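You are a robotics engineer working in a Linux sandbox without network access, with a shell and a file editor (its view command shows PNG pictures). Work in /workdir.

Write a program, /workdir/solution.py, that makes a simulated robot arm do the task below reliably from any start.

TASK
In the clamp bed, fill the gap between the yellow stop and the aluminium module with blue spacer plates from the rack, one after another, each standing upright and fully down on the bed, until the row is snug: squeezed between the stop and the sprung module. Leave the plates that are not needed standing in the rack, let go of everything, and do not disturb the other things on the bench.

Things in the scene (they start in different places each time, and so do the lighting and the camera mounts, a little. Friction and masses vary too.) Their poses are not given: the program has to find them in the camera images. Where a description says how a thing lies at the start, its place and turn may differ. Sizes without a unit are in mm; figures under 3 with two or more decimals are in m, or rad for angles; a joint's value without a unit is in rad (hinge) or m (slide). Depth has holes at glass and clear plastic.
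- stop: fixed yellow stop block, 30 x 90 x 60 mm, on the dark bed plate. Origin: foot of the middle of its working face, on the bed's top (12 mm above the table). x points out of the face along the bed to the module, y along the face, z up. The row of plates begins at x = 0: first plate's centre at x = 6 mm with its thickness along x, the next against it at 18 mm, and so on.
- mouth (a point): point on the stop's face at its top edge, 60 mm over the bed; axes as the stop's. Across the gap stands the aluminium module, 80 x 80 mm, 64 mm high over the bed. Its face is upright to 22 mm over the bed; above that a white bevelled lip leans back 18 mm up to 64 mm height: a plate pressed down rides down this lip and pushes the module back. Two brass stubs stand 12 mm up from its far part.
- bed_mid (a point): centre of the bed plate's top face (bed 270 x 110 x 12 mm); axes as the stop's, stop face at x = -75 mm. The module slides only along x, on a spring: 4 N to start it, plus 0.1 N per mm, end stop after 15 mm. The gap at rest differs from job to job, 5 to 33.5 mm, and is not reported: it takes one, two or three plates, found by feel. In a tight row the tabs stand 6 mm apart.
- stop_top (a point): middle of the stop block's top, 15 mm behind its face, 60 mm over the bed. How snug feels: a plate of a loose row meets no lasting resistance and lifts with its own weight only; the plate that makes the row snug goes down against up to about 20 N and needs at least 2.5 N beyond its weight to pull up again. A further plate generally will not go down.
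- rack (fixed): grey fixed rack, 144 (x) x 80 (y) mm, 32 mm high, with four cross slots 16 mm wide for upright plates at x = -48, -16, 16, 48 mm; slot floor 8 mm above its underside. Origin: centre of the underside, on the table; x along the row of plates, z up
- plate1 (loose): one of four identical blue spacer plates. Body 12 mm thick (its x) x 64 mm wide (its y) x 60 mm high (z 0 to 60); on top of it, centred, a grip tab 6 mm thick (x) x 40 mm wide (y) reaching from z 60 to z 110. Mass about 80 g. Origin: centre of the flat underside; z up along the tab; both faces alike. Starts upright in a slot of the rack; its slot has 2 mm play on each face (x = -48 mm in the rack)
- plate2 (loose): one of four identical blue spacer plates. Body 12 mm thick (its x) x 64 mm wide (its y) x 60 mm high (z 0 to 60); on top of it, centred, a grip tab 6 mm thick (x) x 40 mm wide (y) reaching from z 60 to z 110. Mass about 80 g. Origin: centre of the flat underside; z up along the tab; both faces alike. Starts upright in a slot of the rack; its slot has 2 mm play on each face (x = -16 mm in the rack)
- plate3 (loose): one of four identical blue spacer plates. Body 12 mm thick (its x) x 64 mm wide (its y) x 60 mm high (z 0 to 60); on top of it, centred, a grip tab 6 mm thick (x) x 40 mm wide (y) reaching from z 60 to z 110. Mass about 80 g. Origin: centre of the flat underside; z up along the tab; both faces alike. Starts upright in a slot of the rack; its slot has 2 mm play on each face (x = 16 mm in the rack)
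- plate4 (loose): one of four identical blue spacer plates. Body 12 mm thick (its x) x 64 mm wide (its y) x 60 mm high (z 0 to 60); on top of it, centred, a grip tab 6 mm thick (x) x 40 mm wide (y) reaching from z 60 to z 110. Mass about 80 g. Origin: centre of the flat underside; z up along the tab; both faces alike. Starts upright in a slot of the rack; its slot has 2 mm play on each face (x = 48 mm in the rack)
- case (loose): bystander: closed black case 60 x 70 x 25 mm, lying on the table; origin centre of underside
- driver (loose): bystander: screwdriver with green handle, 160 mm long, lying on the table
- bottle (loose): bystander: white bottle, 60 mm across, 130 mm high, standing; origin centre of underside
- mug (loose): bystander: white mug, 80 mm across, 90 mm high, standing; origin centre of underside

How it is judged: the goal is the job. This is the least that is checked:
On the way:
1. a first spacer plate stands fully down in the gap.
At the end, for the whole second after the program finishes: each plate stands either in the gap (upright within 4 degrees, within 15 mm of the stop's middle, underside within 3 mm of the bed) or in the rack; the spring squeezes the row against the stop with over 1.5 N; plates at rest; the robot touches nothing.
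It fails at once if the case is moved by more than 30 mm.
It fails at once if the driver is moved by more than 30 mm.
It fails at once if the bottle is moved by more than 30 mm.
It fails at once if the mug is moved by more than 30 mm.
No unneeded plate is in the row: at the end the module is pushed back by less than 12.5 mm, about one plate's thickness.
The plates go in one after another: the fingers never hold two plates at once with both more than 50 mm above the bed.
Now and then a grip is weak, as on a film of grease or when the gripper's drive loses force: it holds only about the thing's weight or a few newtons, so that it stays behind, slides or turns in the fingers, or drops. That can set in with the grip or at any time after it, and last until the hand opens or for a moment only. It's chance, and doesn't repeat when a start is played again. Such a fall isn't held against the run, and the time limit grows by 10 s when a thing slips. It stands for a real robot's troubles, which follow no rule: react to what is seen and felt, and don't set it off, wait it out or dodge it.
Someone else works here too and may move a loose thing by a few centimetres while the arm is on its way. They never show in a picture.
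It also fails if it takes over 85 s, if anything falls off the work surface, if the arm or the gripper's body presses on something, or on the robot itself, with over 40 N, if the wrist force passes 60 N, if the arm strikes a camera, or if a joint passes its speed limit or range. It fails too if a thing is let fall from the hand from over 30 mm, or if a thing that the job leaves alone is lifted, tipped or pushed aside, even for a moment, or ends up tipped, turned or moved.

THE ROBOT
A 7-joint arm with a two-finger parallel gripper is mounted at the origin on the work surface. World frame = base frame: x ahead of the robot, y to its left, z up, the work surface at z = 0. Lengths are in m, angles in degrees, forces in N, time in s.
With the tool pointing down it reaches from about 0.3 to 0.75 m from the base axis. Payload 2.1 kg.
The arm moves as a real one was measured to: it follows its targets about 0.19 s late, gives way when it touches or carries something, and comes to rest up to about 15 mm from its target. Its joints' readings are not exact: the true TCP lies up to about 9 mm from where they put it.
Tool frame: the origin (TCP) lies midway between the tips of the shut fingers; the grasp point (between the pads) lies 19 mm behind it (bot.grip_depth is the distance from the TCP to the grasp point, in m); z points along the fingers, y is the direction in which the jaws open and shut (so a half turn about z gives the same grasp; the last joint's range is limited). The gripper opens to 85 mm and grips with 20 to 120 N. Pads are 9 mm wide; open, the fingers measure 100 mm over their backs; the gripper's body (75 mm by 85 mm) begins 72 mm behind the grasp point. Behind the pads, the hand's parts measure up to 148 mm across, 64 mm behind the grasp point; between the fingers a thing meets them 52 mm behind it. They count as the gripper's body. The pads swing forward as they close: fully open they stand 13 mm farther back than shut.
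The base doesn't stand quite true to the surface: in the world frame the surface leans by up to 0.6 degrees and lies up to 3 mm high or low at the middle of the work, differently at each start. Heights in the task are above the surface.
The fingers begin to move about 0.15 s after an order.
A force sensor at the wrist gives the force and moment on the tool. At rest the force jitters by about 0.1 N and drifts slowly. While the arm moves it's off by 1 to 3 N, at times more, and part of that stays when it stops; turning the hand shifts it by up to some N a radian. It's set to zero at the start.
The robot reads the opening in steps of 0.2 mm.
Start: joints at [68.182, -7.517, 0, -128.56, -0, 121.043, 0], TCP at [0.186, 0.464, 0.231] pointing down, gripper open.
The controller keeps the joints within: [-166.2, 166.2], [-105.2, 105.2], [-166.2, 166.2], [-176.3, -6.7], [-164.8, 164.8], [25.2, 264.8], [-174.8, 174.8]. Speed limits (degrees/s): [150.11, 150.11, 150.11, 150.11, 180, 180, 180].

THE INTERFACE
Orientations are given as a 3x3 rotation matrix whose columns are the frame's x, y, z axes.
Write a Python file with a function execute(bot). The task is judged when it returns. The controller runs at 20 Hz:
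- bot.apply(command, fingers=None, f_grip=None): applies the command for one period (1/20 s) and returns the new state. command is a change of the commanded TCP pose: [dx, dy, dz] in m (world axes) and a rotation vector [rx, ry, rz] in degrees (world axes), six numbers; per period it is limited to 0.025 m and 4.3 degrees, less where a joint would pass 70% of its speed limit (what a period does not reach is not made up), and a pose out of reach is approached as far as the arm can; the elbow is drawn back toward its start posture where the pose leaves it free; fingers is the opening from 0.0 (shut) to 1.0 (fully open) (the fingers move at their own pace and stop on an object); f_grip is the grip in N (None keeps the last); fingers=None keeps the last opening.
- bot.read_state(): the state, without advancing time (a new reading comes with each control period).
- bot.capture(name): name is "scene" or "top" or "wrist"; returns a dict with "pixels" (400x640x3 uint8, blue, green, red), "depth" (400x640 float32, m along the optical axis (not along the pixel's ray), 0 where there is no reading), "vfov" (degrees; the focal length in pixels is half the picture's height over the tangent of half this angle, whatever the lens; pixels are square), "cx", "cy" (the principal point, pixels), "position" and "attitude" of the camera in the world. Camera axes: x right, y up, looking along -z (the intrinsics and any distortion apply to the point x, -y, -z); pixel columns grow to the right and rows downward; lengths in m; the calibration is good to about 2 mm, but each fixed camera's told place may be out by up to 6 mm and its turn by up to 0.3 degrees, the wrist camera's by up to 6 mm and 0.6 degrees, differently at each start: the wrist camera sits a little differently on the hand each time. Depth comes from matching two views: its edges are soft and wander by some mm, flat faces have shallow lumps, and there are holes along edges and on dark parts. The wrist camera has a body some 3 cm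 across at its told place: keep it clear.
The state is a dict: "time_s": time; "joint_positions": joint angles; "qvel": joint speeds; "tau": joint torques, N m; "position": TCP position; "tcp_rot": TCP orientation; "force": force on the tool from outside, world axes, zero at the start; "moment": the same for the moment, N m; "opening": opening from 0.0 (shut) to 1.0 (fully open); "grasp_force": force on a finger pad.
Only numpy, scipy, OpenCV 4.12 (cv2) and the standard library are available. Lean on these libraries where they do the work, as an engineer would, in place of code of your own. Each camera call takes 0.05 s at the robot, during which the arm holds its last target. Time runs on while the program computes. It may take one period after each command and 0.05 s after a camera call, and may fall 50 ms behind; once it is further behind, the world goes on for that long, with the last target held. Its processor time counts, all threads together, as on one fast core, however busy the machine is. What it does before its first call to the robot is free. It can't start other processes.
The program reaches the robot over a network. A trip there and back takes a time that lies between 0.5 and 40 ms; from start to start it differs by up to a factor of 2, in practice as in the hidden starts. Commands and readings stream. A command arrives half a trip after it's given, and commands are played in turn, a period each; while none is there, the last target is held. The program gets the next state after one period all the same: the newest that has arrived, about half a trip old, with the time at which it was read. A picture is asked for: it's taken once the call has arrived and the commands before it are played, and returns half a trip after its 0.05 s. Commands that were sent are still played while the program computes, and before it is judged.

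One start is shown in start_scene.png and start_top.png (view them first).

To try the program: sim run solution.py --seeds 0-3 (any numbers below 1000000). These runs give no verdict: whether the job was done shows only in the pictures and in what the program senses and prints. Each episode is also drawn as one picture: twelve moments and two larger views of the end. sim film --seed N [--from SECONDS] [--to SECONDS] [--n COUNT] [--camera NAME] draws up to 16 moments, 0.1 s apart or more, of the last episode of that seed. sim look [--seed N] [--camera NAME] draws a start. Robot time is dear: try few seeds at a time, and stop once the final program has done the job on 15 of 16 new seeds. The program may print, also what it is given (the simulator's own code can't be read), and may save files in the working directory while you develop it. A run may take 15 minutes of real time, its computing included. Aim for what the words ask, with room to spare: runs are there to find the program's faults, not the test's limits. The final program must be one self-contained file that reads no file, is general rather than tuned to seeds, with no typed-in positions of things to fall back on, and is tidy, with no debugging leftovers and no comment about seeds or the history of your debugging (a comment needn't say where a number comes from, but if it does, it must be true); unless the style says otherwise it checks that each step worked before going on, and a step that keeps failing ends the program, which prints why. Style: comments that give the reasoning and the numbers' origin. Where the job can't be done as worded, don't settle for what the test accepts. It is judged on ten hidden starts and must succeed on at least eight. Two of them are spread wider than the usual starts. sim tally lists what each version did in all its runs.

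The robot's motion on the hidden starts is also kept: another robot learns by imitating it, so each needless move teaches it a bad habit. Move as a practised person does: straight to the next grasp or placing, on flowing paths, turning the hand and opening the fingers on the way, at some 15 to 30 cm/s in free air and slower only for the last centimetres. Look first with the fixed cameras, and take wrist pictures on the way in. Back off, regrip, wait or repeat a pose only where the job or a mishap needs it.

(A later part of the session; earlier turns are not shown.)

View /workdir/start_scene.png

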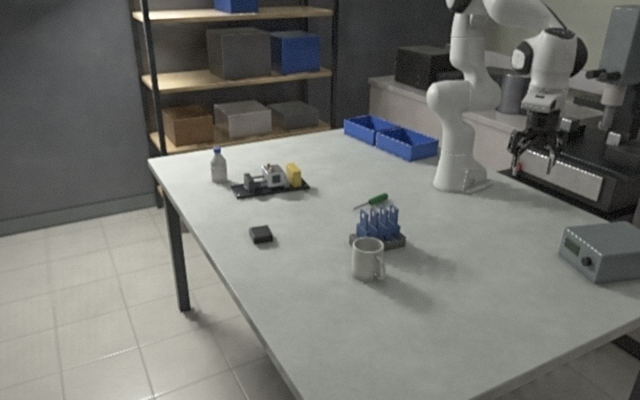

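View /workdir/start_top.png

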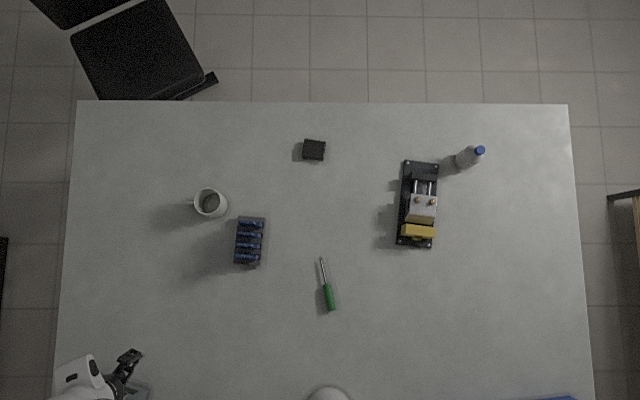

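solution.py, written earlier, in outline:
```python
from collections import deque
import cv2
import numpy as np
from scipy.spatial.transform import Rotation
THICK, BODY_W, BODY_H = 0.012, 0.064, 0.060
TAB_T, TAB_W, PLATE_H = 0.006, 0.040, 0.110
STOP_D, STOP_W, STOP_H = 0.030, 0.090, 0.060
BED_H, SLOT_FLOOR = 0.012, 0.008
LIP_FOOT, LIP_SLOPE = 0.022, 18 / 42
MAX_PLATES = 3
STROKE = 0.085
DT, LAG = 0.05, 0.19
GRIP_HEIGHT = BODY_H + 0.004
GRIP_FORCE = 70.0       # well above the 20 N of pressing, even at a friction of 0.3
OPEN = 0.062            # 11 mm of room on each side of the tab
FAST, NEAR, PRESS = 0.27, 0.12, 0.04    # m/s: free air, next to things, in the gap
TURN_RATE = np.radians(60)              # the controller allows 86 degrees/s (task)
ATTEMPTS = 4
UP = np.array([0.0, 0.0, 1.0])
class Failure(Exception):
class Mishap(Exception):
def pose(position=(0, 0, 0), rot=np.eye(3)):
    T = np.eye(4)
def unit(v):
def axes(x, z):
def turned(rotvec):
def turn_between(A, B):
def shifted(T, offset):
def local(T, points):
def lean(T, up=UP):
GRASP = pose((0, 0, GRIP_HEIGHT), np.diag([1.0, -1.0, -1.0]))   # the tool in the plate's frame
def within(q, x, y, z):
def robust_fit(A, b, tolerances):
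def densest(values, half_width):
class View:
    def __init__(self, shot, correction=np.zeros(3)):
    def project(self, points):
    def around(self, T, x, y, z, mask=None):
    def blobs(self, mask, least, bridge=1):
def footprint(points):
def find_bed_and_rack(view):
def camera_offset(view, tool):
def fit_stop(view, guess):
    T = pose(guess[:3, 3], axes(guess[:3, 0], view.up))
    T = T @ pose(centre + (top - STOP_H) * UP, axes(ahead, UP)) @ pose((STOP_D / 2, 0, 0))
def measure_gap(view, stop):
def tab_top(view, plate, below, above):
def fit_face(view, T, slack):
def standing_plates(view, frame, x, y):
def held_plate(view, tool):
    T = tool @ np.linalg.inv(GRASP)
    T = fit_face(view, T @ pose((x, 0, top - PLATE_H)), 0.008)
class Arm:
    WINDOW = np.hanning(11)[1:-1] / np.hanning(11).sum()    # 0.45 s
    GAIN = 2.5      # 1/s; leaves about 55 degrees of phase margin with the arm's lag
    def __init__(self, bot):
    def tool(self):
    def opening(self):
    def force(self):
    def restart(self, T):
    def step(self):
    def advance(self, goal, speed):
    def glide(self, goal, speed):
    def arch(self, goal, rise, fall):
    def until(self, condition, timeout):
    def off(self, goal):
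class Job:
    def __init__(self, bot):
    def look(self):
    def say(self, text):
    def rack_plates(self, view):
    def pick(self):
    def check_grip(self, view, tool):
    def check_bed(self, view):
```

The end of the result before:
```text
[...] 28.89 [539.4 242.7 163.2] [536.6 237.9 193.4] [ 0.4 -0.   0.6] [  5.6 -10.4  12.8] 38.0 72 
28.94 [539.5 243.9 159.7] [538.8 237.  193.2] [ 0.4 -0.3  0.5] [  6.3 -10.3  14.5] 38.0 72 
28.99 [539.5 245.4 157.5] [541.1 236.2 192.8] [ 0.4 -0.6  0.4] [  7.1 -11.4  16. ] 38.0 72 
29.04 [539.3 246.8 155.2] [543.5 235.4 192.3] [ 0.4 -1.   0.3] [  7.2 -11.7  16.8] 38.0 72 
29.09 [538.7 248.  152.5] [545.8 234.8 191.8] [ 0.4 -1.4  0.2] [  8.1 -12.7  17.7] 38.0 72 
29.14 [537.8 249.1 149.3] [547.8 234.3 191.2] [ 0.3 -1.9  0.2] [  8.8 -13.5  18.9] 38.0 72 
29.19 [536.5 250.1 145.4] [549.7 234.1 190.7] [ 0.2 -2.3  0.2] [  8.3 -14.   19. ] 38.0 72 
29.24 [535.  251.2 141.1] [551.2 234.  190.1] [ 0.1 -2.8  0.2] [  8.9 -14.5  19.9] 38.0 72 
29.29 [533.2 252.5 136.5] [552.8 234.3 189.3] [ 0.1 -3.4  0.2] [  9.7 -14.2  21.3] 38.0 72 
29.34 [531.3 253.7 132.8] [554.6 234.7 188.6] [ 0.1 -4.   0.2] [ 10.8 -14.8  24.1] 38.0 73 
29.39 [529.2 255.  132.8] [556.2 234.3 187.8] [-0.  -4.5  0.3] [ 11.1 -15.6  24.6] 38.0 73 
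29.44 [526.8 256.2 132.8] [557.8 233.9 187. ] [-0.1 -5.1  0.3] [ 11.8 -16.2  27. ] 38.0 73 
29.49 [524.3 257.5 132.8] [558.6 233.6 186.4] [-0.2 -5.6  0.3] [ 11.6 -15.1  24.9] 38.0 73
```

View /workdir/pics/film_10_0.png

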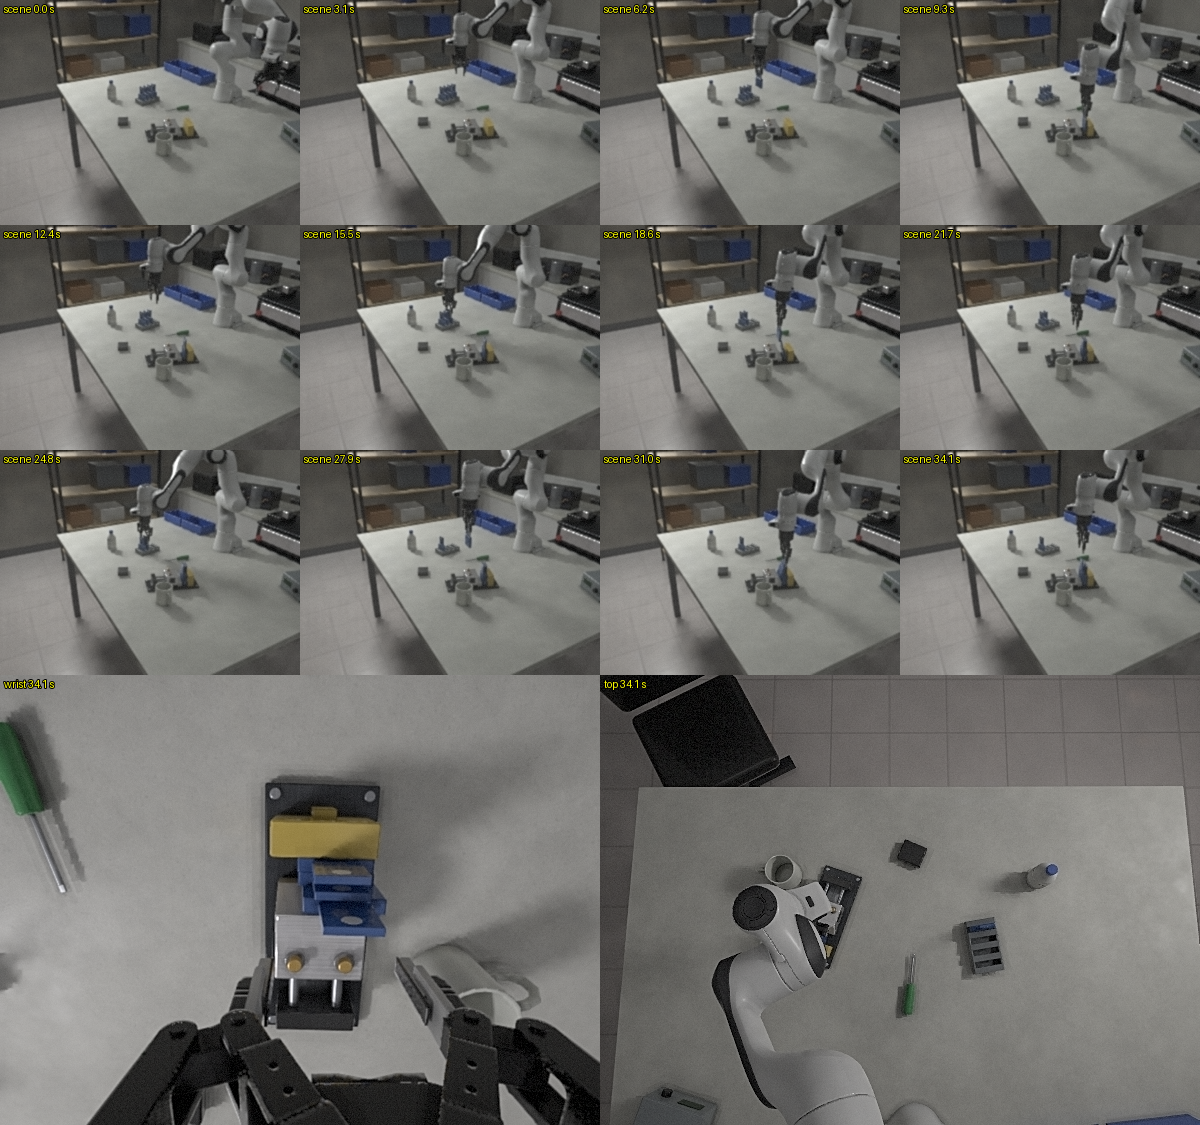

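```bash
cd /workdir; cat > idn.py <<'E'
import pickle,glob,numpy as np
from scipy.spatial.transform import Rotation as Rot
from scipy.optimize import least_squares
np.set_printoptions(precision=3,suppress=True,linewidth=200)
a=[0,0,0,.0825,-.0825,0,.088];d=[.333,0,.316,0,.384,0,0];al=np.radians([0,-90,90,90,-90,90,90])
def jac(q,p):
    T=np.eye(4);J=[]
    for i in range(7):
        ca,sa,c,s=np.cos(al[i]),np.sin(al[i]),np.cos(q[i]),np.sin(q[i])
        T=T@np.array([[c,-s,0,a[i]],[s*ca,c*ca,-sa,-sa*d[i]],[s*sa,c*sa,ca,ca*d[i]],[0,0,0,1]])
        J.append(np.r_[np.cross(T[:3,2],p-T[:3,3]),T[:3,2]])
    return np.array(J).T,T
def load(f):
    log,caps=pickle.load(open(f,'rb'));out=[]
    if '/r_' in f:
        s0=caps[0][2];p=s0['position'].copy();R=s0['tcp_rot'].copy()
        for c,_,s in log:
            p=p+c[:3];R=Rot.from_rotvec(c[3:],degrees=True).as_matrix()@R;out.append((p,R,s))
    else: out=log
    return out
if __name__=='__main__':
  for f in sorted(glob.glob('d/s_*'))+glob.glob('d/c_*')+sorted(glob.glob('d/r_*')):
    L=load(f)
    t=np.array([s['time_s'] for _,_,s in L]);q=np.radians([s['joint_positions'] for _,_,s in L]);qd=np.radians([s['qvel'] for _,_,s in L])
    E=np.array([np.r_[p-s['position'],Rot.from_matrix(R@s['tcp_rot'].T).as_rotvec()] for p,R,s in L]);J=np.array([jac(qq,s['position'])[0] for qq,(_,_,s) in zip(q,L)])
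    qdd=np.gradient(qd,t,axis=0)
    ok=np.ones(len(t),bool)
    for i in np.flatnonzero(np.diff(t)>.06): ok[i:i+5]=False
    if '/r_' in f: ok&=(t<28)&~((t>9.6)&(t<11))&~((t>18)&(t<21.5))
    if '/c_' in f: ok&=t<14
    W=np.array([1,1,1,.3,.3,.3])[:,None]
    # friction as a play element on joint travel
    def fr(w):
        z=np.zeros(7);Z=[]
        for dq in np.diff(q,axis=0,prepend=q[:1]):
            z=np.sign(dq)+(z-np.sign(dq))*np.exp(-abs(dq)/w);Z.append(z)
        return np.array(Z)
    for name,F in [('tanh',np.tanh(qd/.01)),('dahl.0005',fr(.0005)),('dahl.002',fr(.002))]:
        A=np.concatenate([J*qd[:,None],J*F[:,None],J*qdd[:,None],J],2)*W
        k=np.linalg.lstsq(A[ok].reshape(-1,28),(E*W.T)[ok].ravel(),rcond=1e-4)[0]
        print(f,name,'res',((A@k-E*W.T)[ok].std(0)*1e3))
        if name=='dahl.0005': print(' lag',k[:7],'\n fric deg',np.degrees(k[7:14]),'\n acc',k[14:21],'\n const',np.degrees(k[21:]))
E
python3 idn.py
```

```text
d/s_1799215188125.pkl tanh res [3.428 2.818 3.135 2.436 2.868 1.775]
d/s_1799215188125.pkl dahl.0005 res [3.021 2.477 3.115 1.325 2.181 1.416]
 lag [0.184 0.242 0.172 0.243 0.139 0.271 0.178] 
 fric deg [0.155 0.208 0.08  0.108 0.934 0.651 1.25 ] 
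 acc [0.007 0.023 0.016 0.016 0.001 0.015 0.008] 
 const [ 0.219 -0.415 -0.199 -0.221  0.023  0.086  0.018]
d/s_1799215188125.pkl dahl.002 res [3.108 2.506 3.168 1.358 2.109 1.437]
d/s_1799215188282.pkl tanh res [3.078 2.429 2.577 2.068 2.132 2.576]
d/s_1799215188282.pkl dahl.0005 res [2.674 2.007 2.611 2.073 1.695 1.496]
 lag [0.196 0.2   0.164 0.21  0.331 0.235 0.199] 
 fric deg [-0.207  0.257  0.06   0.182 -0.003  0.706  0.856] 
 acc [0.023 0.024 0.018 0.017 0.003 0.018 0.016] 
 const [-0.607 -0.297  0.426 -0.041  0.099  0.071 -0.009]
d/s_1799215188282.pkl dahl.002 res [2.82  1.937 2.63  2.043 1.656 1.333]
d/c_1799215378615.pkl tanh res [ 2.257  3.589  1.666  2.546  1.902 23.265]
d/c_1799215378615.pkl dahl.0005 res [ 2.024  3.368  1.842  2.26   1.968 20.275]
 lag [0.217 0.218 0.108 0.254 0.227 0.253 0.182] 
 fric deg [-0.352  0.363 -0.395 -0.2    2.254  0.757  4.109] 
 acc [ 0.02   0.009  0.04   0.003  0.052  0.003 -0.013] 
 const [ 12.992  -0.69  -12.908  -0.746  -2.392   0.309   0.792]
d/c_1799215378615.pkl dahl.002 res [ 2.102  3.565  1.496  1.861  1.671 20.812]
d/r_215653489.pkl tanh res [3.61  2.768 3.496 3.149 2.599 2.212]
d/r_215653489.pkl dahl.0005 res [3.719 2.513 3.555 2.899 2.675 2.327]
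 lag [0.196 0.241 0.188 0.244 0.178 0.276 0.199] 
 fric deg [-0.069  0.142 -0.158  0.099  0.692  0.312  0.839] 
 acc [0.011 0.026 0.015 0.021 0.002 0.02  0.012] 
 const [ 0.266 -0.809 -0.185 -0.433 -0.046 -0.2    0.133]
d/r_215653489.pkl dahl.002 res [3.731 2.553 3.623 2.977 2.707 2.306]
```

```bash
cd /workdir; cat > idn2.py <<'E'
from idn import *
def frames(q):
    T=np.eye(4);o=[]
    for i in range(7):
        ca,sa,c,s=np.cos(al[i]),np.sin(al[i]),np.cos(q[i]),np.sin(q[i])
        T=T@np.array([[c,-s,0,a[i]],[s*ca,c*ca,-sa,-sa*d[i]],[s*sa,c*sa,ca,ca*d[i]],[0,0,0,1]]);o.append(T)
    return o
ms=[4.97,.65,3.23,3.59,1.23,1.67,1.9];cs=[[0,0,0],[0,-.03,0],[.028,.039,-.067],[-.053,.104,.027],[-.012,.041,-.038],[.06,-.014,-.01],[0,0,.13]];Is=[.01,.02,.03,.025,.02,.005,.008]
def mass(q):
    F=frames(q);M=np.zeros((7,7))
    for i in range(7):
        J=jac(q,F[i][:3,:3]@cs[i]+F[i][:3,3])[0];J[:,i+1:]=0;M+=ms[i]*J[:3].T@J[:3]+Is[i]*J[3:].T@J[3:]
    return M
D=[]
for f in sorted(glob.glob('d/s_*'))+glob.glob('d/c_*')+['d/r_215653489.pkl']:
    L=load(f)
    t=np.array([s['time_s'] for _,_,s in L]);q=np.radians([s['joint_positions'] for _,_,s in L]);qd=np.radians([s['qvel'] for _,_,s in L])
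    E=np.array([np.r_[p-s['position'],Rot.from_matrix(R@s['tcp_rot'].T).as_rotvec()] for p,R,s in L]);J=np.array([jac(qq,s['position'])[0] for qq,(_,_,s) in zip(q,L)])
    Jf=np.array([jac(qq,(frames(qq)[6]@[0,0,.107,1])[:3])[0] for qq in q]);M=np.array([mass(qq) for qq in q])
    qdd=np.gradient(qd,t,axis=0);ok=np.ones(len(t),bool)
    for i in np.flatnonzero(np.diff(t)>.06): ok[max(i-1,0):i+3]=False
    if '/r_' in f: ok&=(t<28)&~((t>9.6)&(t<11))&~((t>18)&(t<21.5))&~((t>4.4)&(t<5.4))&~((t>14.9)&(t<16))&~((t>25.5)&(t<26.5))
    if '/c_' in f: ok&=t<3.3
    z=np.zeros(7);Z=[]
    for dq in np.diff(q,axis=0,prepend=q[:1]):
        z=np.sign(dq)+(z-np.sign(dq))*np.exp(-abs(dq)/.0005);Z.append(z)
    D.append([x[ok] for x in (E,J,Jf,M,qd,qdd,np.array(Z),q)])
W=np.array([1,1,1,.2,.2,.2])
def res(x,split=False):
    Kq,Kx,Dq,Dx,f,dl,arm=np.exp(x[:7]),np.exp(np.repeat(x[7:9],3)),np.exp(x[9:16]),np.exp(np.repeat(x[16:18],3)),x[18:25],x[25],x[26];o=[]
    for n,(E,J,Jf,M,qd,qdd,Z,q) in enumerate(D):
        K=np.diag(Kq)+Jf.transpose(0,2,1)@(Kx[:,None]*Jf);B=np.diag(Dq)+Jf.transpose(0,2,1)@(Dx[:,None]*Jf)
        tau=(B@qd[...,None])[...,0]+((M+arm*np.eye(7))@qdd[...,None])[...,0]+f*Z+x[27+7*n:34+7*n]
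        e=np.linalg.solve(K,tau[...,None])+dl*qd[...,None];o.append(((J@e)[...,0]-E)*W*1e3)
    return o if split else np.r_[np.concatenate(o).ravel(),x[27:]*3,(x[:18]-x0[:18])*3]
x0=np.r_[np.log([40,30,50,25,35,25,10,400,15,4,6,5,5,3,2,1,37,2]),[.5]*7,.03,.1,np.zeros(28)]
print([r.std(0) for r in res(x0,1)])
x=least_squares(res,x0).x;print([r.std(0) for r in res(x,1)]);print(np.exp(x[:18]),x[18:27],x[27:].reshape(4,7),sep='\n')
E
python3 idn2.py
```

```text
[array([2.143, 8.298, 3.747, 0.63 , 0.664, 1.594]), array([3.014, 5.606, 3.668, 1.732, 0.9  , 2.066]), array([1.802, 4.081, 1.317, 0.826, 0.797, 2.965]), array([ 4.101, 10.8  ,  5.033,  1.321,  1.352,  2.352])]
[array([2.341, 1.608, 2.367, 0.891, 0.765, 0.789]), array([1.995, 2.285, 2.336, 1.449, 1.01 , 0.976]), array([1.247, 1.605, 1.837, 0.793, 0.739, 1.25 ]), array([2.44 , 2.554, 2.374, 1.581, 1.3  , 0.859])]
[106.561  23.73   38.897  13.141  57.411  15.831   9.822 221.06   12.608  15.536   5.685   4.585   4.853   7.218   1.638   1.387  15.504   1.398]
[0.993 0.618 0.398 0.198 0.758 0.382 0.329 0.073 0.178]
[[ 1.928 -0.687 -0.645  0.14   0.173  0.043 -0.004]
 [ 0.717 -0.677 -0.332  0.227  0.281  0.069  0.017]
 [ 0.703 -0.522 -0.278  0.166 -0.15   0.111  0.113]
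 [ 1.325 -0.719 -0.311  0.074  0.009  0.019  0.023]]
```

```bash
cd /workdir; cat > bench.py <<'E'
# offline arm model (fitted to the logs) for tuning the tracking loop
from idn import *
src=open('idn2.py').read();exec(src[src.index('def frames'):src.index('D=[]')])
Kq=np.array([106.6,23.7,38.9,13.1,57.4,15.8,9.8]);Kx=np.repeat([221,12.6],3);Dq=np.array([15.5,5.7,4.6,4.85,7.2,1.64,1.39]);Dx=np.repeat([15.5,1.4],3);Fr=np.array([.99,.62,.4,.2,.76,.38,.33])
Q0=np.radians([68.182,-7.517,0,-128.56,0,121.043,0])
def fk(q):
    T=frames(q)[6].copy();T[:3,3]+=T[:3,2]*OFF;return T
OFF=0;OFF=frames(Q0)[6][2,3]-.231
class Bot:
    def __init__(s,fs=1,c=(1.2,-.68,-.35,.15,.1,.05,.02),dl=.073):
        s.q=Q0.copy();s.qt=Q0.copy();s.qd=np.zeros(7);s.z=np.zeros(7);s.t=0;s.T=fk(Q0);s.f=Fr*fs;s.c=np.array(c);s.h=[(-1,Q0.copy()),(0,Q0.copy())];s.dl=dl;s.log=[]
    def read_state(s):
        T=fk(s.q);return dict(time_s=s.t,position=T[:3,3],tcp_rot=T[:3,:3],joint_positions=np.degrees(s.q),qvel=np.degrees(s.qd),opening=1,force=np.zeros(3))
    def apply(s,c,f=None,g=None):
        s.T[:3,3]+=c[:3];s.T[:3,:3]=Rot.from_rotvec(c[3:],degrees=True).as_matrix()@s.T[:3,:3]
        for _ in range(2):
            T=fk(s.qt);J=jac(s.qt,T[:3,3])[0];P=np.linalg.pinv(J)
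            s.qt=s.qt+P@np.r_[s.T[:3,3]-T[:3,3],Rot.from_matrix(s.T[:3,:3]@T[:3,:3].T).as_rotvec()]+.02*(np.eye(7)-P@J)@(Q0-s.qt)
        s.h.append((s.t+.05,s.qt.copy()));s.h=s.h[-6:]
        Jf=jac(s.q,(frames(s.q)[6]@[0,0,.107,1])[:3])[0];K=np.diag(Kq)+Jf.T@(Kx[:,None]*Jf);B=np.diag(Dq)+Jf.T@(Dx[:,None]*Jf);M=mass(s.q)+.178*np.eye(7);Mi=np.linalg.inv(M+.0025*B)
        ts=[a for a,b in s.h];qs=np.array([b for a,b in s.h])
        for i in range(20):
            s.t+=.0025;qt=np.array([np.interp(s.t-s.dl,ts,qs[:,j]) for j in range(7)])
            s.qd+=.0025*Mi@(K@(qt-s.q)-B@s.qd-s.f*s.z-s.c*min(s.t/2,1));dq=s.qd*.0025;s.q=s.q+dq;s.z=np.sign(dq)+(s.z-np.sign(dq))*np.exp(-abs(dq)/.0005)
        st=s.read_state();s.log.append(st);return st
if __name__=='__main__':
    log,caps=pickle.load(open('d/r_215653489.pkl','rb'));b=Bot();t0=log[0][2]['time_s']-.05
    for i,(c,f,s) in enumerate(log):
        if s['time_s']-t0-b.t>.075 and i: b.apply(np.zeros(6)) ; 
        r=b.apply(c)
        if 22<s['time_s']<28.6 and i%3==0: print(round(s['time_s'],2),s['position']*1e3,(r['position']-s['position'])*1e3)
    # isotropic reference model
    for f in sorted(glob.glob('d/s_*'))+['d/r_215653489.pkl']:
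        L=load(f);L=[l for l in L if l[2]['time_s']<18];t=np.array([s['time_s'] for _,_,s in L]);P=np.array([p for p,_,_ in L]);Y=np.array([s['position'] for _,_,s in L])
        from scipy.signal import lsim
        tt=np.arange(0,18,.01)
        def r(x):
            U=np.array([np.interp(tt-x[0],t,p)-p[0] for p in P.T]);y=np.array([np.interp(t,tt,lsim(([1],[x[2],x[1],1]),u,tt)[1]) for u in U]).T+P[0]
            e=y-Y;return (e-e.mean(0)).ravel()*1e3
        o=least_squares(r,[.05,.15,.01],diff_step=.02);print(o.x,o.fun.reshape(-1,3).std(0))
E
OMP_NUM_THREADS=1 python3 bench.py
```

```text
22.08 [528.868  85.564 179.134] [-1.236 -0.708  4.083]
22.23 [525.34   45.019 182.099] [-2.638 -0.33   1.716]
22.38 [521.826   4.493 184.172] [-2.737  1.279  1.05 ]
22.53 [518.307 -36.187 184.951] [-2.489  2.161  1.292]
22.68 [513.769 -76.643 184.833] [-2.222  1.7    1.074]
22.89 [ 502.465 -129.894  182.779] [-0.797  2.53   1.046]
23.04 [ 495.109 -157.094  178.061] [ 0.113 -0.598  2.419]
23.19 [ 492.692 -178.883  167.638] [-0.494 -0.226  4.064]
23.34 [ 492.616 -192.255  149.276] [0.11  0.171 5.577]
23.56 [ 496.632 -196.522  126.007] [ 1.287 -0.535 -1.605]
23.71 [ 501.412 -196.71   120.484] [ 1.505  1.024 -4.001]
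23.86 [ 505.04  -197.735  116.684] [ 3.29   2.365 -2.691]
24.01 [ 507.359 -199.786  107.539] [3.037 2.956 0.36 ]
24.16 [ 508.099 -201.259   92.704] [1.28 2.43 2.61]
24.31 [ 506.724 -201.39    76.552] [-0.358  1.664  2.2  ]
24.46 [ 505.18  -200.958   67.042] [-1.809  1.062 -0.954]
24.61 [ 505.214 -200.613   65.861] [-2.04   1.317 -2.904]
24.76 [ 505.728 -200.577   66.521] [-0.511  0.35  -0.58 ]
24.91 [ 507.306 -200.711   69.645] [-0.67  -0.66   0.633]
25.06 [ 508.895 -200.723   73.767] [-0.981 -1.082  1.238]
25.21 [ 508.773 -200.086   76.664] [-0.858 -1.65   1.824]
25.36 [ 507.513 -199.093   77.818] [-1.456 -2.476  1.997]
25.51 [ 505.842 -198.323   77.719] [-2.486 -2.982  1.718]
25.66 [ 504.166 -198.289   77.245] [-3.171 -3.004  1.22 ]
25.81 [ 504.156 -198.372   77.917] [-3.967 -2.925  0.178]
25.96 [ 503.521 -197.955   78.546] [-3.303 -3.487 -0.248]
26.11 [ 502.398 -197.805   78.441] [-2.375 -3.97   0.934]
26.26 [ 501.722 -196.978   86.416] [-2.273 -6.027  0.679]
26.48 [ 502.029 -196.269  119.934] [-0.623 -7.611 -2.792]
26.62 [ 501.178 -195.225  145.745] [ 1.468 -8.123  1.347]
26.77 [ 502.828 -185.811  174.129] [ 0.862 -8.917  4.787]
26.93 [ 506.499 -159.399  197.651] [ 0.203 -9.251  8.004]
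27.07 [ 511.382 -119.937  212.522] [-0.25  -7.461  9.622]
27.23 [515.631 -78.307 220.748] [-0.178 -2.878  8.933]
27.38 [518.024 -38.766 224.983] [0.493 1.197 6.668]
27.52 [519.193  -0.233 227.246] [0.69  2.093 5.335]
27.68 [519.825  38.411 230.508] [0.332 0.53  4.282]
27.82 [520.298  77.513 234.32 ] [ 0.404 -0.995  3.028]
27.98 [521.699 117.225 235.106] [ 0.317 -1.882  2.794]
28.12 [523.615 155.768 232.161] [-0.131 -1.488  2.696]
28.33 [525.208 201.806 222.324] [-0.223 -0.91   2.182]
28.48 [525.907 223.234 210.767] [0.467 2.059 1.215]
[0.089 0.115 0.007] [5.005 2.166 2.116]
[0.086 0.118 0.009] [3.586 2.384 1.79 ]
[0.073 0.134 0.008] [6.333 3.101 3.465]
```

```bash
cd /workdir; cat > tune.py <<'E'
from bench import *
import solution as S, sys, itertools
from solution import pose,axes,turned,turn_between,shifted,UP,DT
from multiprocessing import Pool
np.set_printoptions(precision=1,suppress=True,linewidth=200)
class A(S.Arm):
    def setup(s,kp,ki,ff,leak): s.kp,s.ki,s.ff,s.leak=kp,ki,ff,leak;s.m=[s.tool]*4;s.prev=s.tool;s.z=np.zeros(7);s.E=[];s.ef=np.zeros(6)
    def step(s):
        s.trail.append(s.lead);ref=np.tensordot(s.WINDOW,np.array(s.trail),1);ref[:3,:3]=axes(ref[:3,0],ref[:3,2])
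        v=np.r_[ref[:3,3]-s.prev[:3,3],turn_between(s.prev,ref)]/DT;s.prev=ref
        J=jac(np.radians(s.state['joint_positions']),s.state['position'])[0];qd=np.linalg.pinv(J)@v
        s.z=np.sign(qd)+(s.z-np.sign(qd))*np.exp(-abs(qd)*DT/.001)
        ff=J@(np.radians([.1,.22,.1,.13,.7,.6,.9])*s.z*s.ff[0]+s.ff[1]*np.array([-.02,.025,-.02,.025,-.02,.04,-.02])*qd)
        b=s.bias+s.kp*s.ef+ff
        tg=pose(ref[:3,3]+b[:3],turned(b[3:])@ref[:3,:3]);mv,tn=tg[:3,3]-s.command[:3,3],turn_between(s.command,tg);s.command=tg
        s.state=s.bot.apply(np.r_[mv,np.degrees(tn)])
        x=ref
        for i in range(4): s.m[i]=x=s.m[i]+(x-s.m[i])*s.leak
        due=pose(x[:3,3],axes(x[:3,0],x[:3,2]))
        s.error=np.r_[due[:3,3]-s.state['position'],turn_between(s.tool,due)];s.ef+=.5*(s.error-s.ef)
        s.bias+=s.ki*DT*s.error;s.E.append(s.error)
def T(x,y,z,yaw): return pose((x,y,z),axes(np.array([np.cos(yaw),np.sin(yaw),0]),-UP))
def trial(p):
    out=[]
    for fs,dl,(r,b) in [(1,.073,((.44,-.2,.2),(.53,.26,-.3))),(1.4,.09,((.52,.3,-.3),(.5,-.18,0))),(.7,.06,((.42,.21,-.2),(.6,-.24,.3)))]:
        a=A(Bot(fs,dl=dl));a.setup(*p);ee=[]
        for k,(x,y,w) in enumerate([r,b,r,b]):
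            a.arch(T(x,y,.185,w),.06*(k>0),.06);n=len(a.E);a.glide(T(x,y,.075,w),.11);m=len(a.E);a.until(lambda:False,1.2)
            E=np.array(a.E)*1e3;ee.append([abs(E[n+4:n+12,0]).max(),abs(E[n+12:m+4,0]).max(),abs(E[m+10:,:2]).max(),abs(E[m+10:,2]).max(),abs(E[n+12:,3:]).max()*.057])
            a.glide(T(x,y,.16,w),.2)
        out+=ee
    return p,np.mean(out,0),np.max(out,0)
if __name__=='__main__':
    ps=[(kp,ki,ff,.49) for ff in[(0,0),(1,0),(1,1)] for kp,ki in[(0,0),(0,1),(.4,1),(.4,2),(.8,2),(.8,3)]]
    for r in Pool(4).map(trial,ps): print(*r)
E
OMP_NUM_THREADS=1 python3 tune.py
```

```text
(0, 0, (0, 0), 0.49) [9.7 6.4 4.3 6.8 1.1] [12.2  8.8  6.1  9.4  1.4]
(0, 1, (0, 0), 0.49) [10.5  7.2  3.6  5.2  1.4] [19.7 12.2  4.6  7.1  1.9]
(0.4, 1, (0, 0), 0.49) [7.5 5.  4.6 5.7 1.2] [13.7  7.4  5.7  7.6  1.6]
(0.4, 2, (0, 0), 0.49) [6.9 5.3 5.5 5.3 1.3] [15.4  8.3  7.1  7.6  1.8]
(0.8, 2, (0, 0), 0.49) [10.5 10.4 18.  11.8  1.8] [17.  22.  40.  18.5  3.2]
(0.8, 3, (0, 0), 0.49) [410.4 387.7 505.8 314.2  57.6] [1216.  1438.3 1374.7 1054.3  166.2]
(0, 0, (1, 0), 0.49) [9.1 5.2 3.2 8.7 0.8] [12.5  8.6  4.7 11.7  1.1]
(0, 1, (1, 0), 0.49) [10.2  7.7  4.   5.7  1.2] [20.1 12.1  5.3  7.4  1.9]
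(0.4, 1, (1, 0), 0.49) [6.8 5.3 4.8 6.6 1. ] [13.1  7.4  5.6  8.8  1.8]
(0.4, 2, (1, 0), 0.49) [6.5 5.1 5.8 6.  1.3] [15.2  8.1  7.2  8.6  2.5]
(0.8, 2, (1, 0), 0.49) [10.5 10.9 20.8 12.3  1.9] [21.2 26.3 64.9 20.6  4. ]
(0.8, 3, (1, 0), 0.49) [386.8 370.9 398.4 296.4  58.9] [1254.2 1234.   974.7  931.3  171. ]
(0, 0, (1, 1), 0.49) [6.5 4.3 3.3 9.4 0.7] [ 9.5  6.9  4.9 12.5  1. ]
(0, 1, (1, 1), 0.49) [6.6 6.5 3.3 4.8 1. ] [14.   9.6  4.2  7.   1.2]
(0.4, 1, (1, 1), 0.49) [4.8 4.9 4.4 6.  0.9] [9.8 6.3 5.4 7.8 1.3]
(0.4, 2, (1, 1), 0.49) [6.1 4.7 5.3 4.9 1.1] [12.9  7.2  6.4  7.2  2. ]
(0.8, 2, (1, 1), 0.49) [11.6 11.6 22.1 10.4  1.9] [24.8 25.  75.5 17.2  4.3]
(0.8, 3, (1, 1), 0.49) [309.9 395.8 496.5 344.5  58.2] [1073.7 1199.5 1276.1 1128.7  165.7]
```

```bash
cd /workdir; cat > tr.py <<'E'
from tune import *
for p in [(0,0,(0,0),.49),(0,1,(1,1),.49)]:
    a=A(Bot());a.setup(*p)
    a.arch(T(.44,-.2,.185,.2),0,.06);a.glide(T(.44,-.2,.075,.2),.11);a.until(lambda:False,.6);a.glide(T(.44,-.2,.16,.2),.2);n=len(a.E)
    a.arch(T(.53,.26,.185,-.3),.06,.06);a.glide(T(.53,.26,.075,-.3),.11);a.until(lambda:False,1.5)
    for e,s in list(zip(a.E,a.bot.log))[n::3]: print(round(s['time_s'],2),s['position']*1e3,e[:3]*1e3,np.degrees(e[3:]),s['qvel'])
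E
OMP_NUM_THREADS=1 python3 tr.py
```

```text
4.8 [ 440.7 -207.2   84.8] [-0.7  7.2 15.4] [ 1.6 -0.9 -1.2] [ -0.2 -17.2  -0.4   5.6 -30.6 -15.2  19.1]
4.95 [ 444.  -206.9  108.7] [-3.9  7.7 15.9] [ 1.9 -0.9 -1.3] [ -0.1 -29.6   0.5  10.1 -30.8 -30.6  26.4]
5.1 [ 446.8 -203.5  141.1] [-5.4 10.6  9.2] [ 1.5 -0.6 -0.9] [  0.1 -33.6   5.   10.1 -22.8 -34.1  26.6]
5.25 [ 450.1 -188.3  172.2] [-5.1 13.9  0.1] [ 0.6 -0.1 -0.7] [  1.2 -29.4  18.    4.6 -12.8 -27.1  37.5]
5.4 [ 456.1 -154.6  194.5] [-5.3  9.8 -6.1] [-0.1  0.4 -0.7] [  8.2 -18.2  25.3  -1.   -3.8 -15.1  49. ]
5.55 [ 463.7 -109.6  205.8] [-5.9  0.4 -6.7] [-0.2  0.5 -0.8] [12.4 -4.8 26.  -0.9  0.2 -6.1 51.8]
5.7 [470.5 -65.8 209.3] [-5.3 -5.5 -2.9] [ 0.3  0.5 -1. ] [13.8  1.5 21.8  0.1  1.2 -1.  48.8]
5.85 [475.  -24.9 211. ] [-2.3 -7.7  0.6] [ 0.5  0.6 -1.1] [13.8  2.8 17.2  2.1  6.4 -0.3 43.2]
6.0 [479.1  13.4 213.4] [ 1.2 -7.   1.8] [ 0.2  0.7 -1.1] [13.9  6.6 14.4  7.1  9.2 -1.  38.6]
6.15 [484.4  50.8 216.1] [ 3.6 -5.2  1.3] [-0.1  0.9 -1. ] [14.2 11.4 13.3 12.1 10.4 -1.4 36.7]
6.3 [490.6  89.  217.9] [ 5.2 -4.2  0.6] [-0.3  1.  -1. ] [14.3 16.2 12.6 16.1 10.9 -1.2 36. ]
6.45 [496.9 128.1 217.6] [ 6.5 -4.   0.4] [-0.4  1.  -1.1] [14.1 20.3 11.3 19.4 10.9 -0.8 35. ]
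6.6 [503.3 167.  214.9] [ 7.7 -3.9  0.6] [-0.5  0.9 -1. ] [13.6 23.8  9.5 22.2 10.9 -0.3 33.2]
6.75 [509.7 205.  209.4] [ 8.7 -4.1  0. ] [-0.6  0.8 -0.9] [12.5 26.7  7.6 23.8 11.   0.2 30.2]
6.9 [514.5 238.2 198.3] [10.  -6.5 -0.9] [-0.4  0.3 -0.7] [ 9.4 27.7  5.  20.3  9.5  0.8 21.3]
7.05 [517.7 257.5 179.8] [10.3 -7.8  1.4] [ 0.1 -0.4 -0.6] [ 4.7 23.4 -0.2  9.6  6.7  7.3  5.9]
7.2 [522.2 261.2 158.6] [ 7.2 -4.2  5.7] [ 0.6 -0.7 -0.6] [ 0.4 15.9 -2.2 -0.4  5.2 13.6  0.1]
7.35 [526.3 258.4 140.4] [3.5 0.8 7.1] [ 0.8 -0.7  0.1] [ 0.3 11.  -2.8 -2.7  5.1 13.  -0.7]
7.5 [528.4 256.7 125.8] [1.6 3.1 5.1] [ 0.8 -0.6  0.5] [ 0.6  8.5 -1.1 -3.8  5.8 12.  -2.8]
7.65 [528.  257.4 111.9] [1.9 2.6 2.5] [ 0.6 -0.6  0.6] [ 0.9  8.6  0.1 -4.1  6.5 12.2 -4. ]
7.8 [527.1 258.1  96.8] [2.9 1.8 1.6] [ 0.5 -0.7  0.6] [ 0.7  9.9  0.  -3.6  6.7 12.6 -4.4]
7.95 [526.6 257.7  81.7] [3.4 2.3 4.1] [ 0.5 -0.7  0.5] [ 0.6  9.5 -0.2 -2.1  5.  10.2 -3.8]
8.1 [526.7 257.2  71.4] [3.3 2.8 7.4] [ 0.7 -0.7  0.5] [ 1.2  5.3 -0.8  0.3  2.4  4.2 -1.7]
8.25 [527.  257.6  68.8] [3.  2.4 7.3] [ 0.7 -0.7  0.5] [ 1.6 -0.2 -1.4  0.2  1.1 -0.1 -0.4]
8.4 [528.2 258.4  70.4] [1.8 1.6 4.9] [ 0.6 -0.5  0.5] [ 1.5  0.2 -1.8  1.4  0.9 -0.  -0.4]
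8.55 [529.5 258.7  71.5] [0.5 1.3 3.5] [ 0.5 -0.4  0.5] [ 1.3 -0.1 -1.5  0.3  0.8  0.  -0.6]
8.7 [529.7 258.7  71.8] [0.3 1.3 3.3] [ 0.5 -0.4  0.5] [ 1.1  0.  -1.2 -0.2  0.7 -0.  -0.5]
8.85 [529.7 258.8  71.9] [0.3 1.2 3.1] [ 0.5 -0.3  0.5] [ 1.  -0.  -1.   0.   0.6  0.  -0.3]
9.0 [529.8 259.   72.1] [0.2 1.  2.9] [ 0.5 -0.3  0.5] [ 0.9  0.  -0.9 -0.   0.5 -0.  -0.3]
4.8 [ 442.7 -202.9   90.7] [-2.7  2.9  9.5] [ 0.8 -0.9 -0.9] [ -0.  -22.    0.3   7.2 -27.3 -22.7  20.3]
4.95 [ 446.  -200.9  119. ] [-5.8  1.6  5.6] [ 0.5 -0.9 -0.8] [ -1.  -32.9   1.1  11.2 -29.9 -33.6  25.8]
5.1 [ 447.6 -198.5  154.4] [-6.2  5.7 -4. ] [ 0.  -0.4 -0.4] [ -1.  -35.4   5.6   9.7 -23.7 -34.   25.7]
5.25 [ 447.8 -184.8  185.3] [ -2.8  10.4 -13. ] [-0.7  0.1 -0.4] [  0.6 -30.1  17.7   1.2 -14.8 -25.2  37.2]
5.4 [ 450.4 -153.   204.4] [  0.4   8.3 -16.1] [-1.   0.4 -0.5] [  6.6 -17.   26.2  -4.3  -5.6 -11.2  50. ]
5.55 [ 456.9 -108.8  211.7] [  0.9  -0.4 -12.6] [-0.8  0.4 -0.5] [12.5 -2.8 26.8 -4.5  1.  -0.7 54.2]
5.7 [462.7 -62.5 211.4] [ 2.5 -8.9 -5. ] [-0.4  0.2 -0.2] [15.   2.9 22.2 -1.3  5.1  0.2 52.4]
5.85 [467.4 -20.8 211.2] [  5.4 -11.8   0.3] [-0.2  0.1  0.1] [14.3  6.8 16.8  4.1  7.2 -0.1 44.1]
6.0 [473.4  15.4 212. ] [ 7.  -8.9  3.1] [-0.1  0.1  0.3] [14.  10.6 12.9  9.8  9.  -0.1 37.6]
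6.15 [481.8  50.  214.1] [ 6.3 -4.4  3.4] [-0.2  0.3  0.4] [14.2 14.2 11.6 14.6 10.2 -0.2 35. ]
6.3 [491.4  86.5 216.1] [ 4.4 -1.7  2.3] [-0.3  0.6  0.3] [14.5 17.9 11.4 18.4 10.5  0.1 34.7]
6.45 [501.5 125.3 217.4] [ 1.9 -1.3  0.6] [-0.5  1.   0.2] [14.5 21.4 10.8 22.3 10.5 -0.  34.6]
6.6 [511.2 165.4 216.6] [-0.2 -2.3 -1.1] [-0.6  1.3  0.2] [14.1 24.9  9.2 24.7 10.9 -0.1 33.2]
6.75 [519.3 204.8 211.3] [-0.9 -3.9 -1.9] [-0.7  1.3  0.2] [13.  28.3  7.4 25.3 11.2  0.1 30.4]
6.9 [524.1 239.5 198.5] [ 0.4 -7.8 -1.1] [-0.5  0.7  0.4] [10.1 29.1  5.1 20.3 10.3  1.1 22.3]
7.05 [525.1 260.3 176.9] [  2.9 -10.6   4.4] [ 0.  -0.3  0.5] [ 4.7 23.8  1.1  7.7  6.8  7.8  3.2]
7.2 [527.8 263.4 153.5] [ 1.6 -6.4 10.8] [ 0.6 -0.7  0. ] [-0.1 15.6 -2.2 -1.4  4.9 13.7 -2.9]
7.35 [532.4 258.5 135.7] [-2.5  0.7 11.9] [ 0.9 -0.7  0.2] [ 0.   9.6 -4.2 -3.4  5.2 13.1 -5.8]
7.5 [535.5 254.3 123.2] [-5.6  5.5  7.7] [ 0.7 -0.5  0.3] [ 0.1  6.  -2.1 -4.7  5.6 11.8 -5.9]
7.65 [535.6 253.8 112. ] [-5.6  6.2  2.5] [ 0.4 -0.3  0.3] [ 0.6  5.9  0.3 -5.3  6.  11.9 -4.3]
7.8 [534.  254.9  98.9] [-4.   5.1 -0.4] [ 0.2 -0.3  0.2] [ 1.3  7.8  0.1 -5.1  6.3 12.5 -3.6]
7.95 [532.1 255.3  84.8] [-2.1  4.7  1. ] [ 0.2 -0.3  0.2] [ 1.3  7.9 -0.1 -3.3  4.9  9.6 -3. ]
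8.1 [530.6 255.6  75.2] [-0.6  4.4  3.6] [ 0.3 -0.4  0.1] [ 1.5  4.1 -0.3 -0.6  2.3  3.6 -1.2]
8.25 [530.1 257.4  73.4] [-0.1  2.6  2.7] [ 0.3 -0.4  0. ] [ 1.7 -0.7 -0.7  0.3  1.  -0.1 -0. ]
8.4 [531.1 259.3  75.1] [-1.1  0.7  0.1] [ 0.1 -0.2  0. ] [ 1.7  0.1 -1.5  1.2  0.8 -0.  -0.1]
8.55 [531.9 259.8  76.1] [-1.9  0.2 -1. ] [ 0.1 -0.1  0. ] [ 1.4 -0.1 -1.5  0.1  0.6  0.  -0.2]
8.7 [532.  259.6  76.2] [-2.   0.4 -1.2] [ 0.1 -0.1  0.1] [ 1.2  0.  -1.3 -0.2  0.6 -0.  -0.3]
8.85 [532.  259.7  76.4] [-2.   0.3 -1.4] [ 0.1 -0.1  0.1] [ 1.1 -0.  -1.   0.   0.6  0.  -0.3]
9.0 [532.  260.   76.5] [-2.  -0.  -1.5] [ 0.  -0.   0.1] [ 1.   0.  -0.8 -0.1  0.5  0.  -0.3]
```

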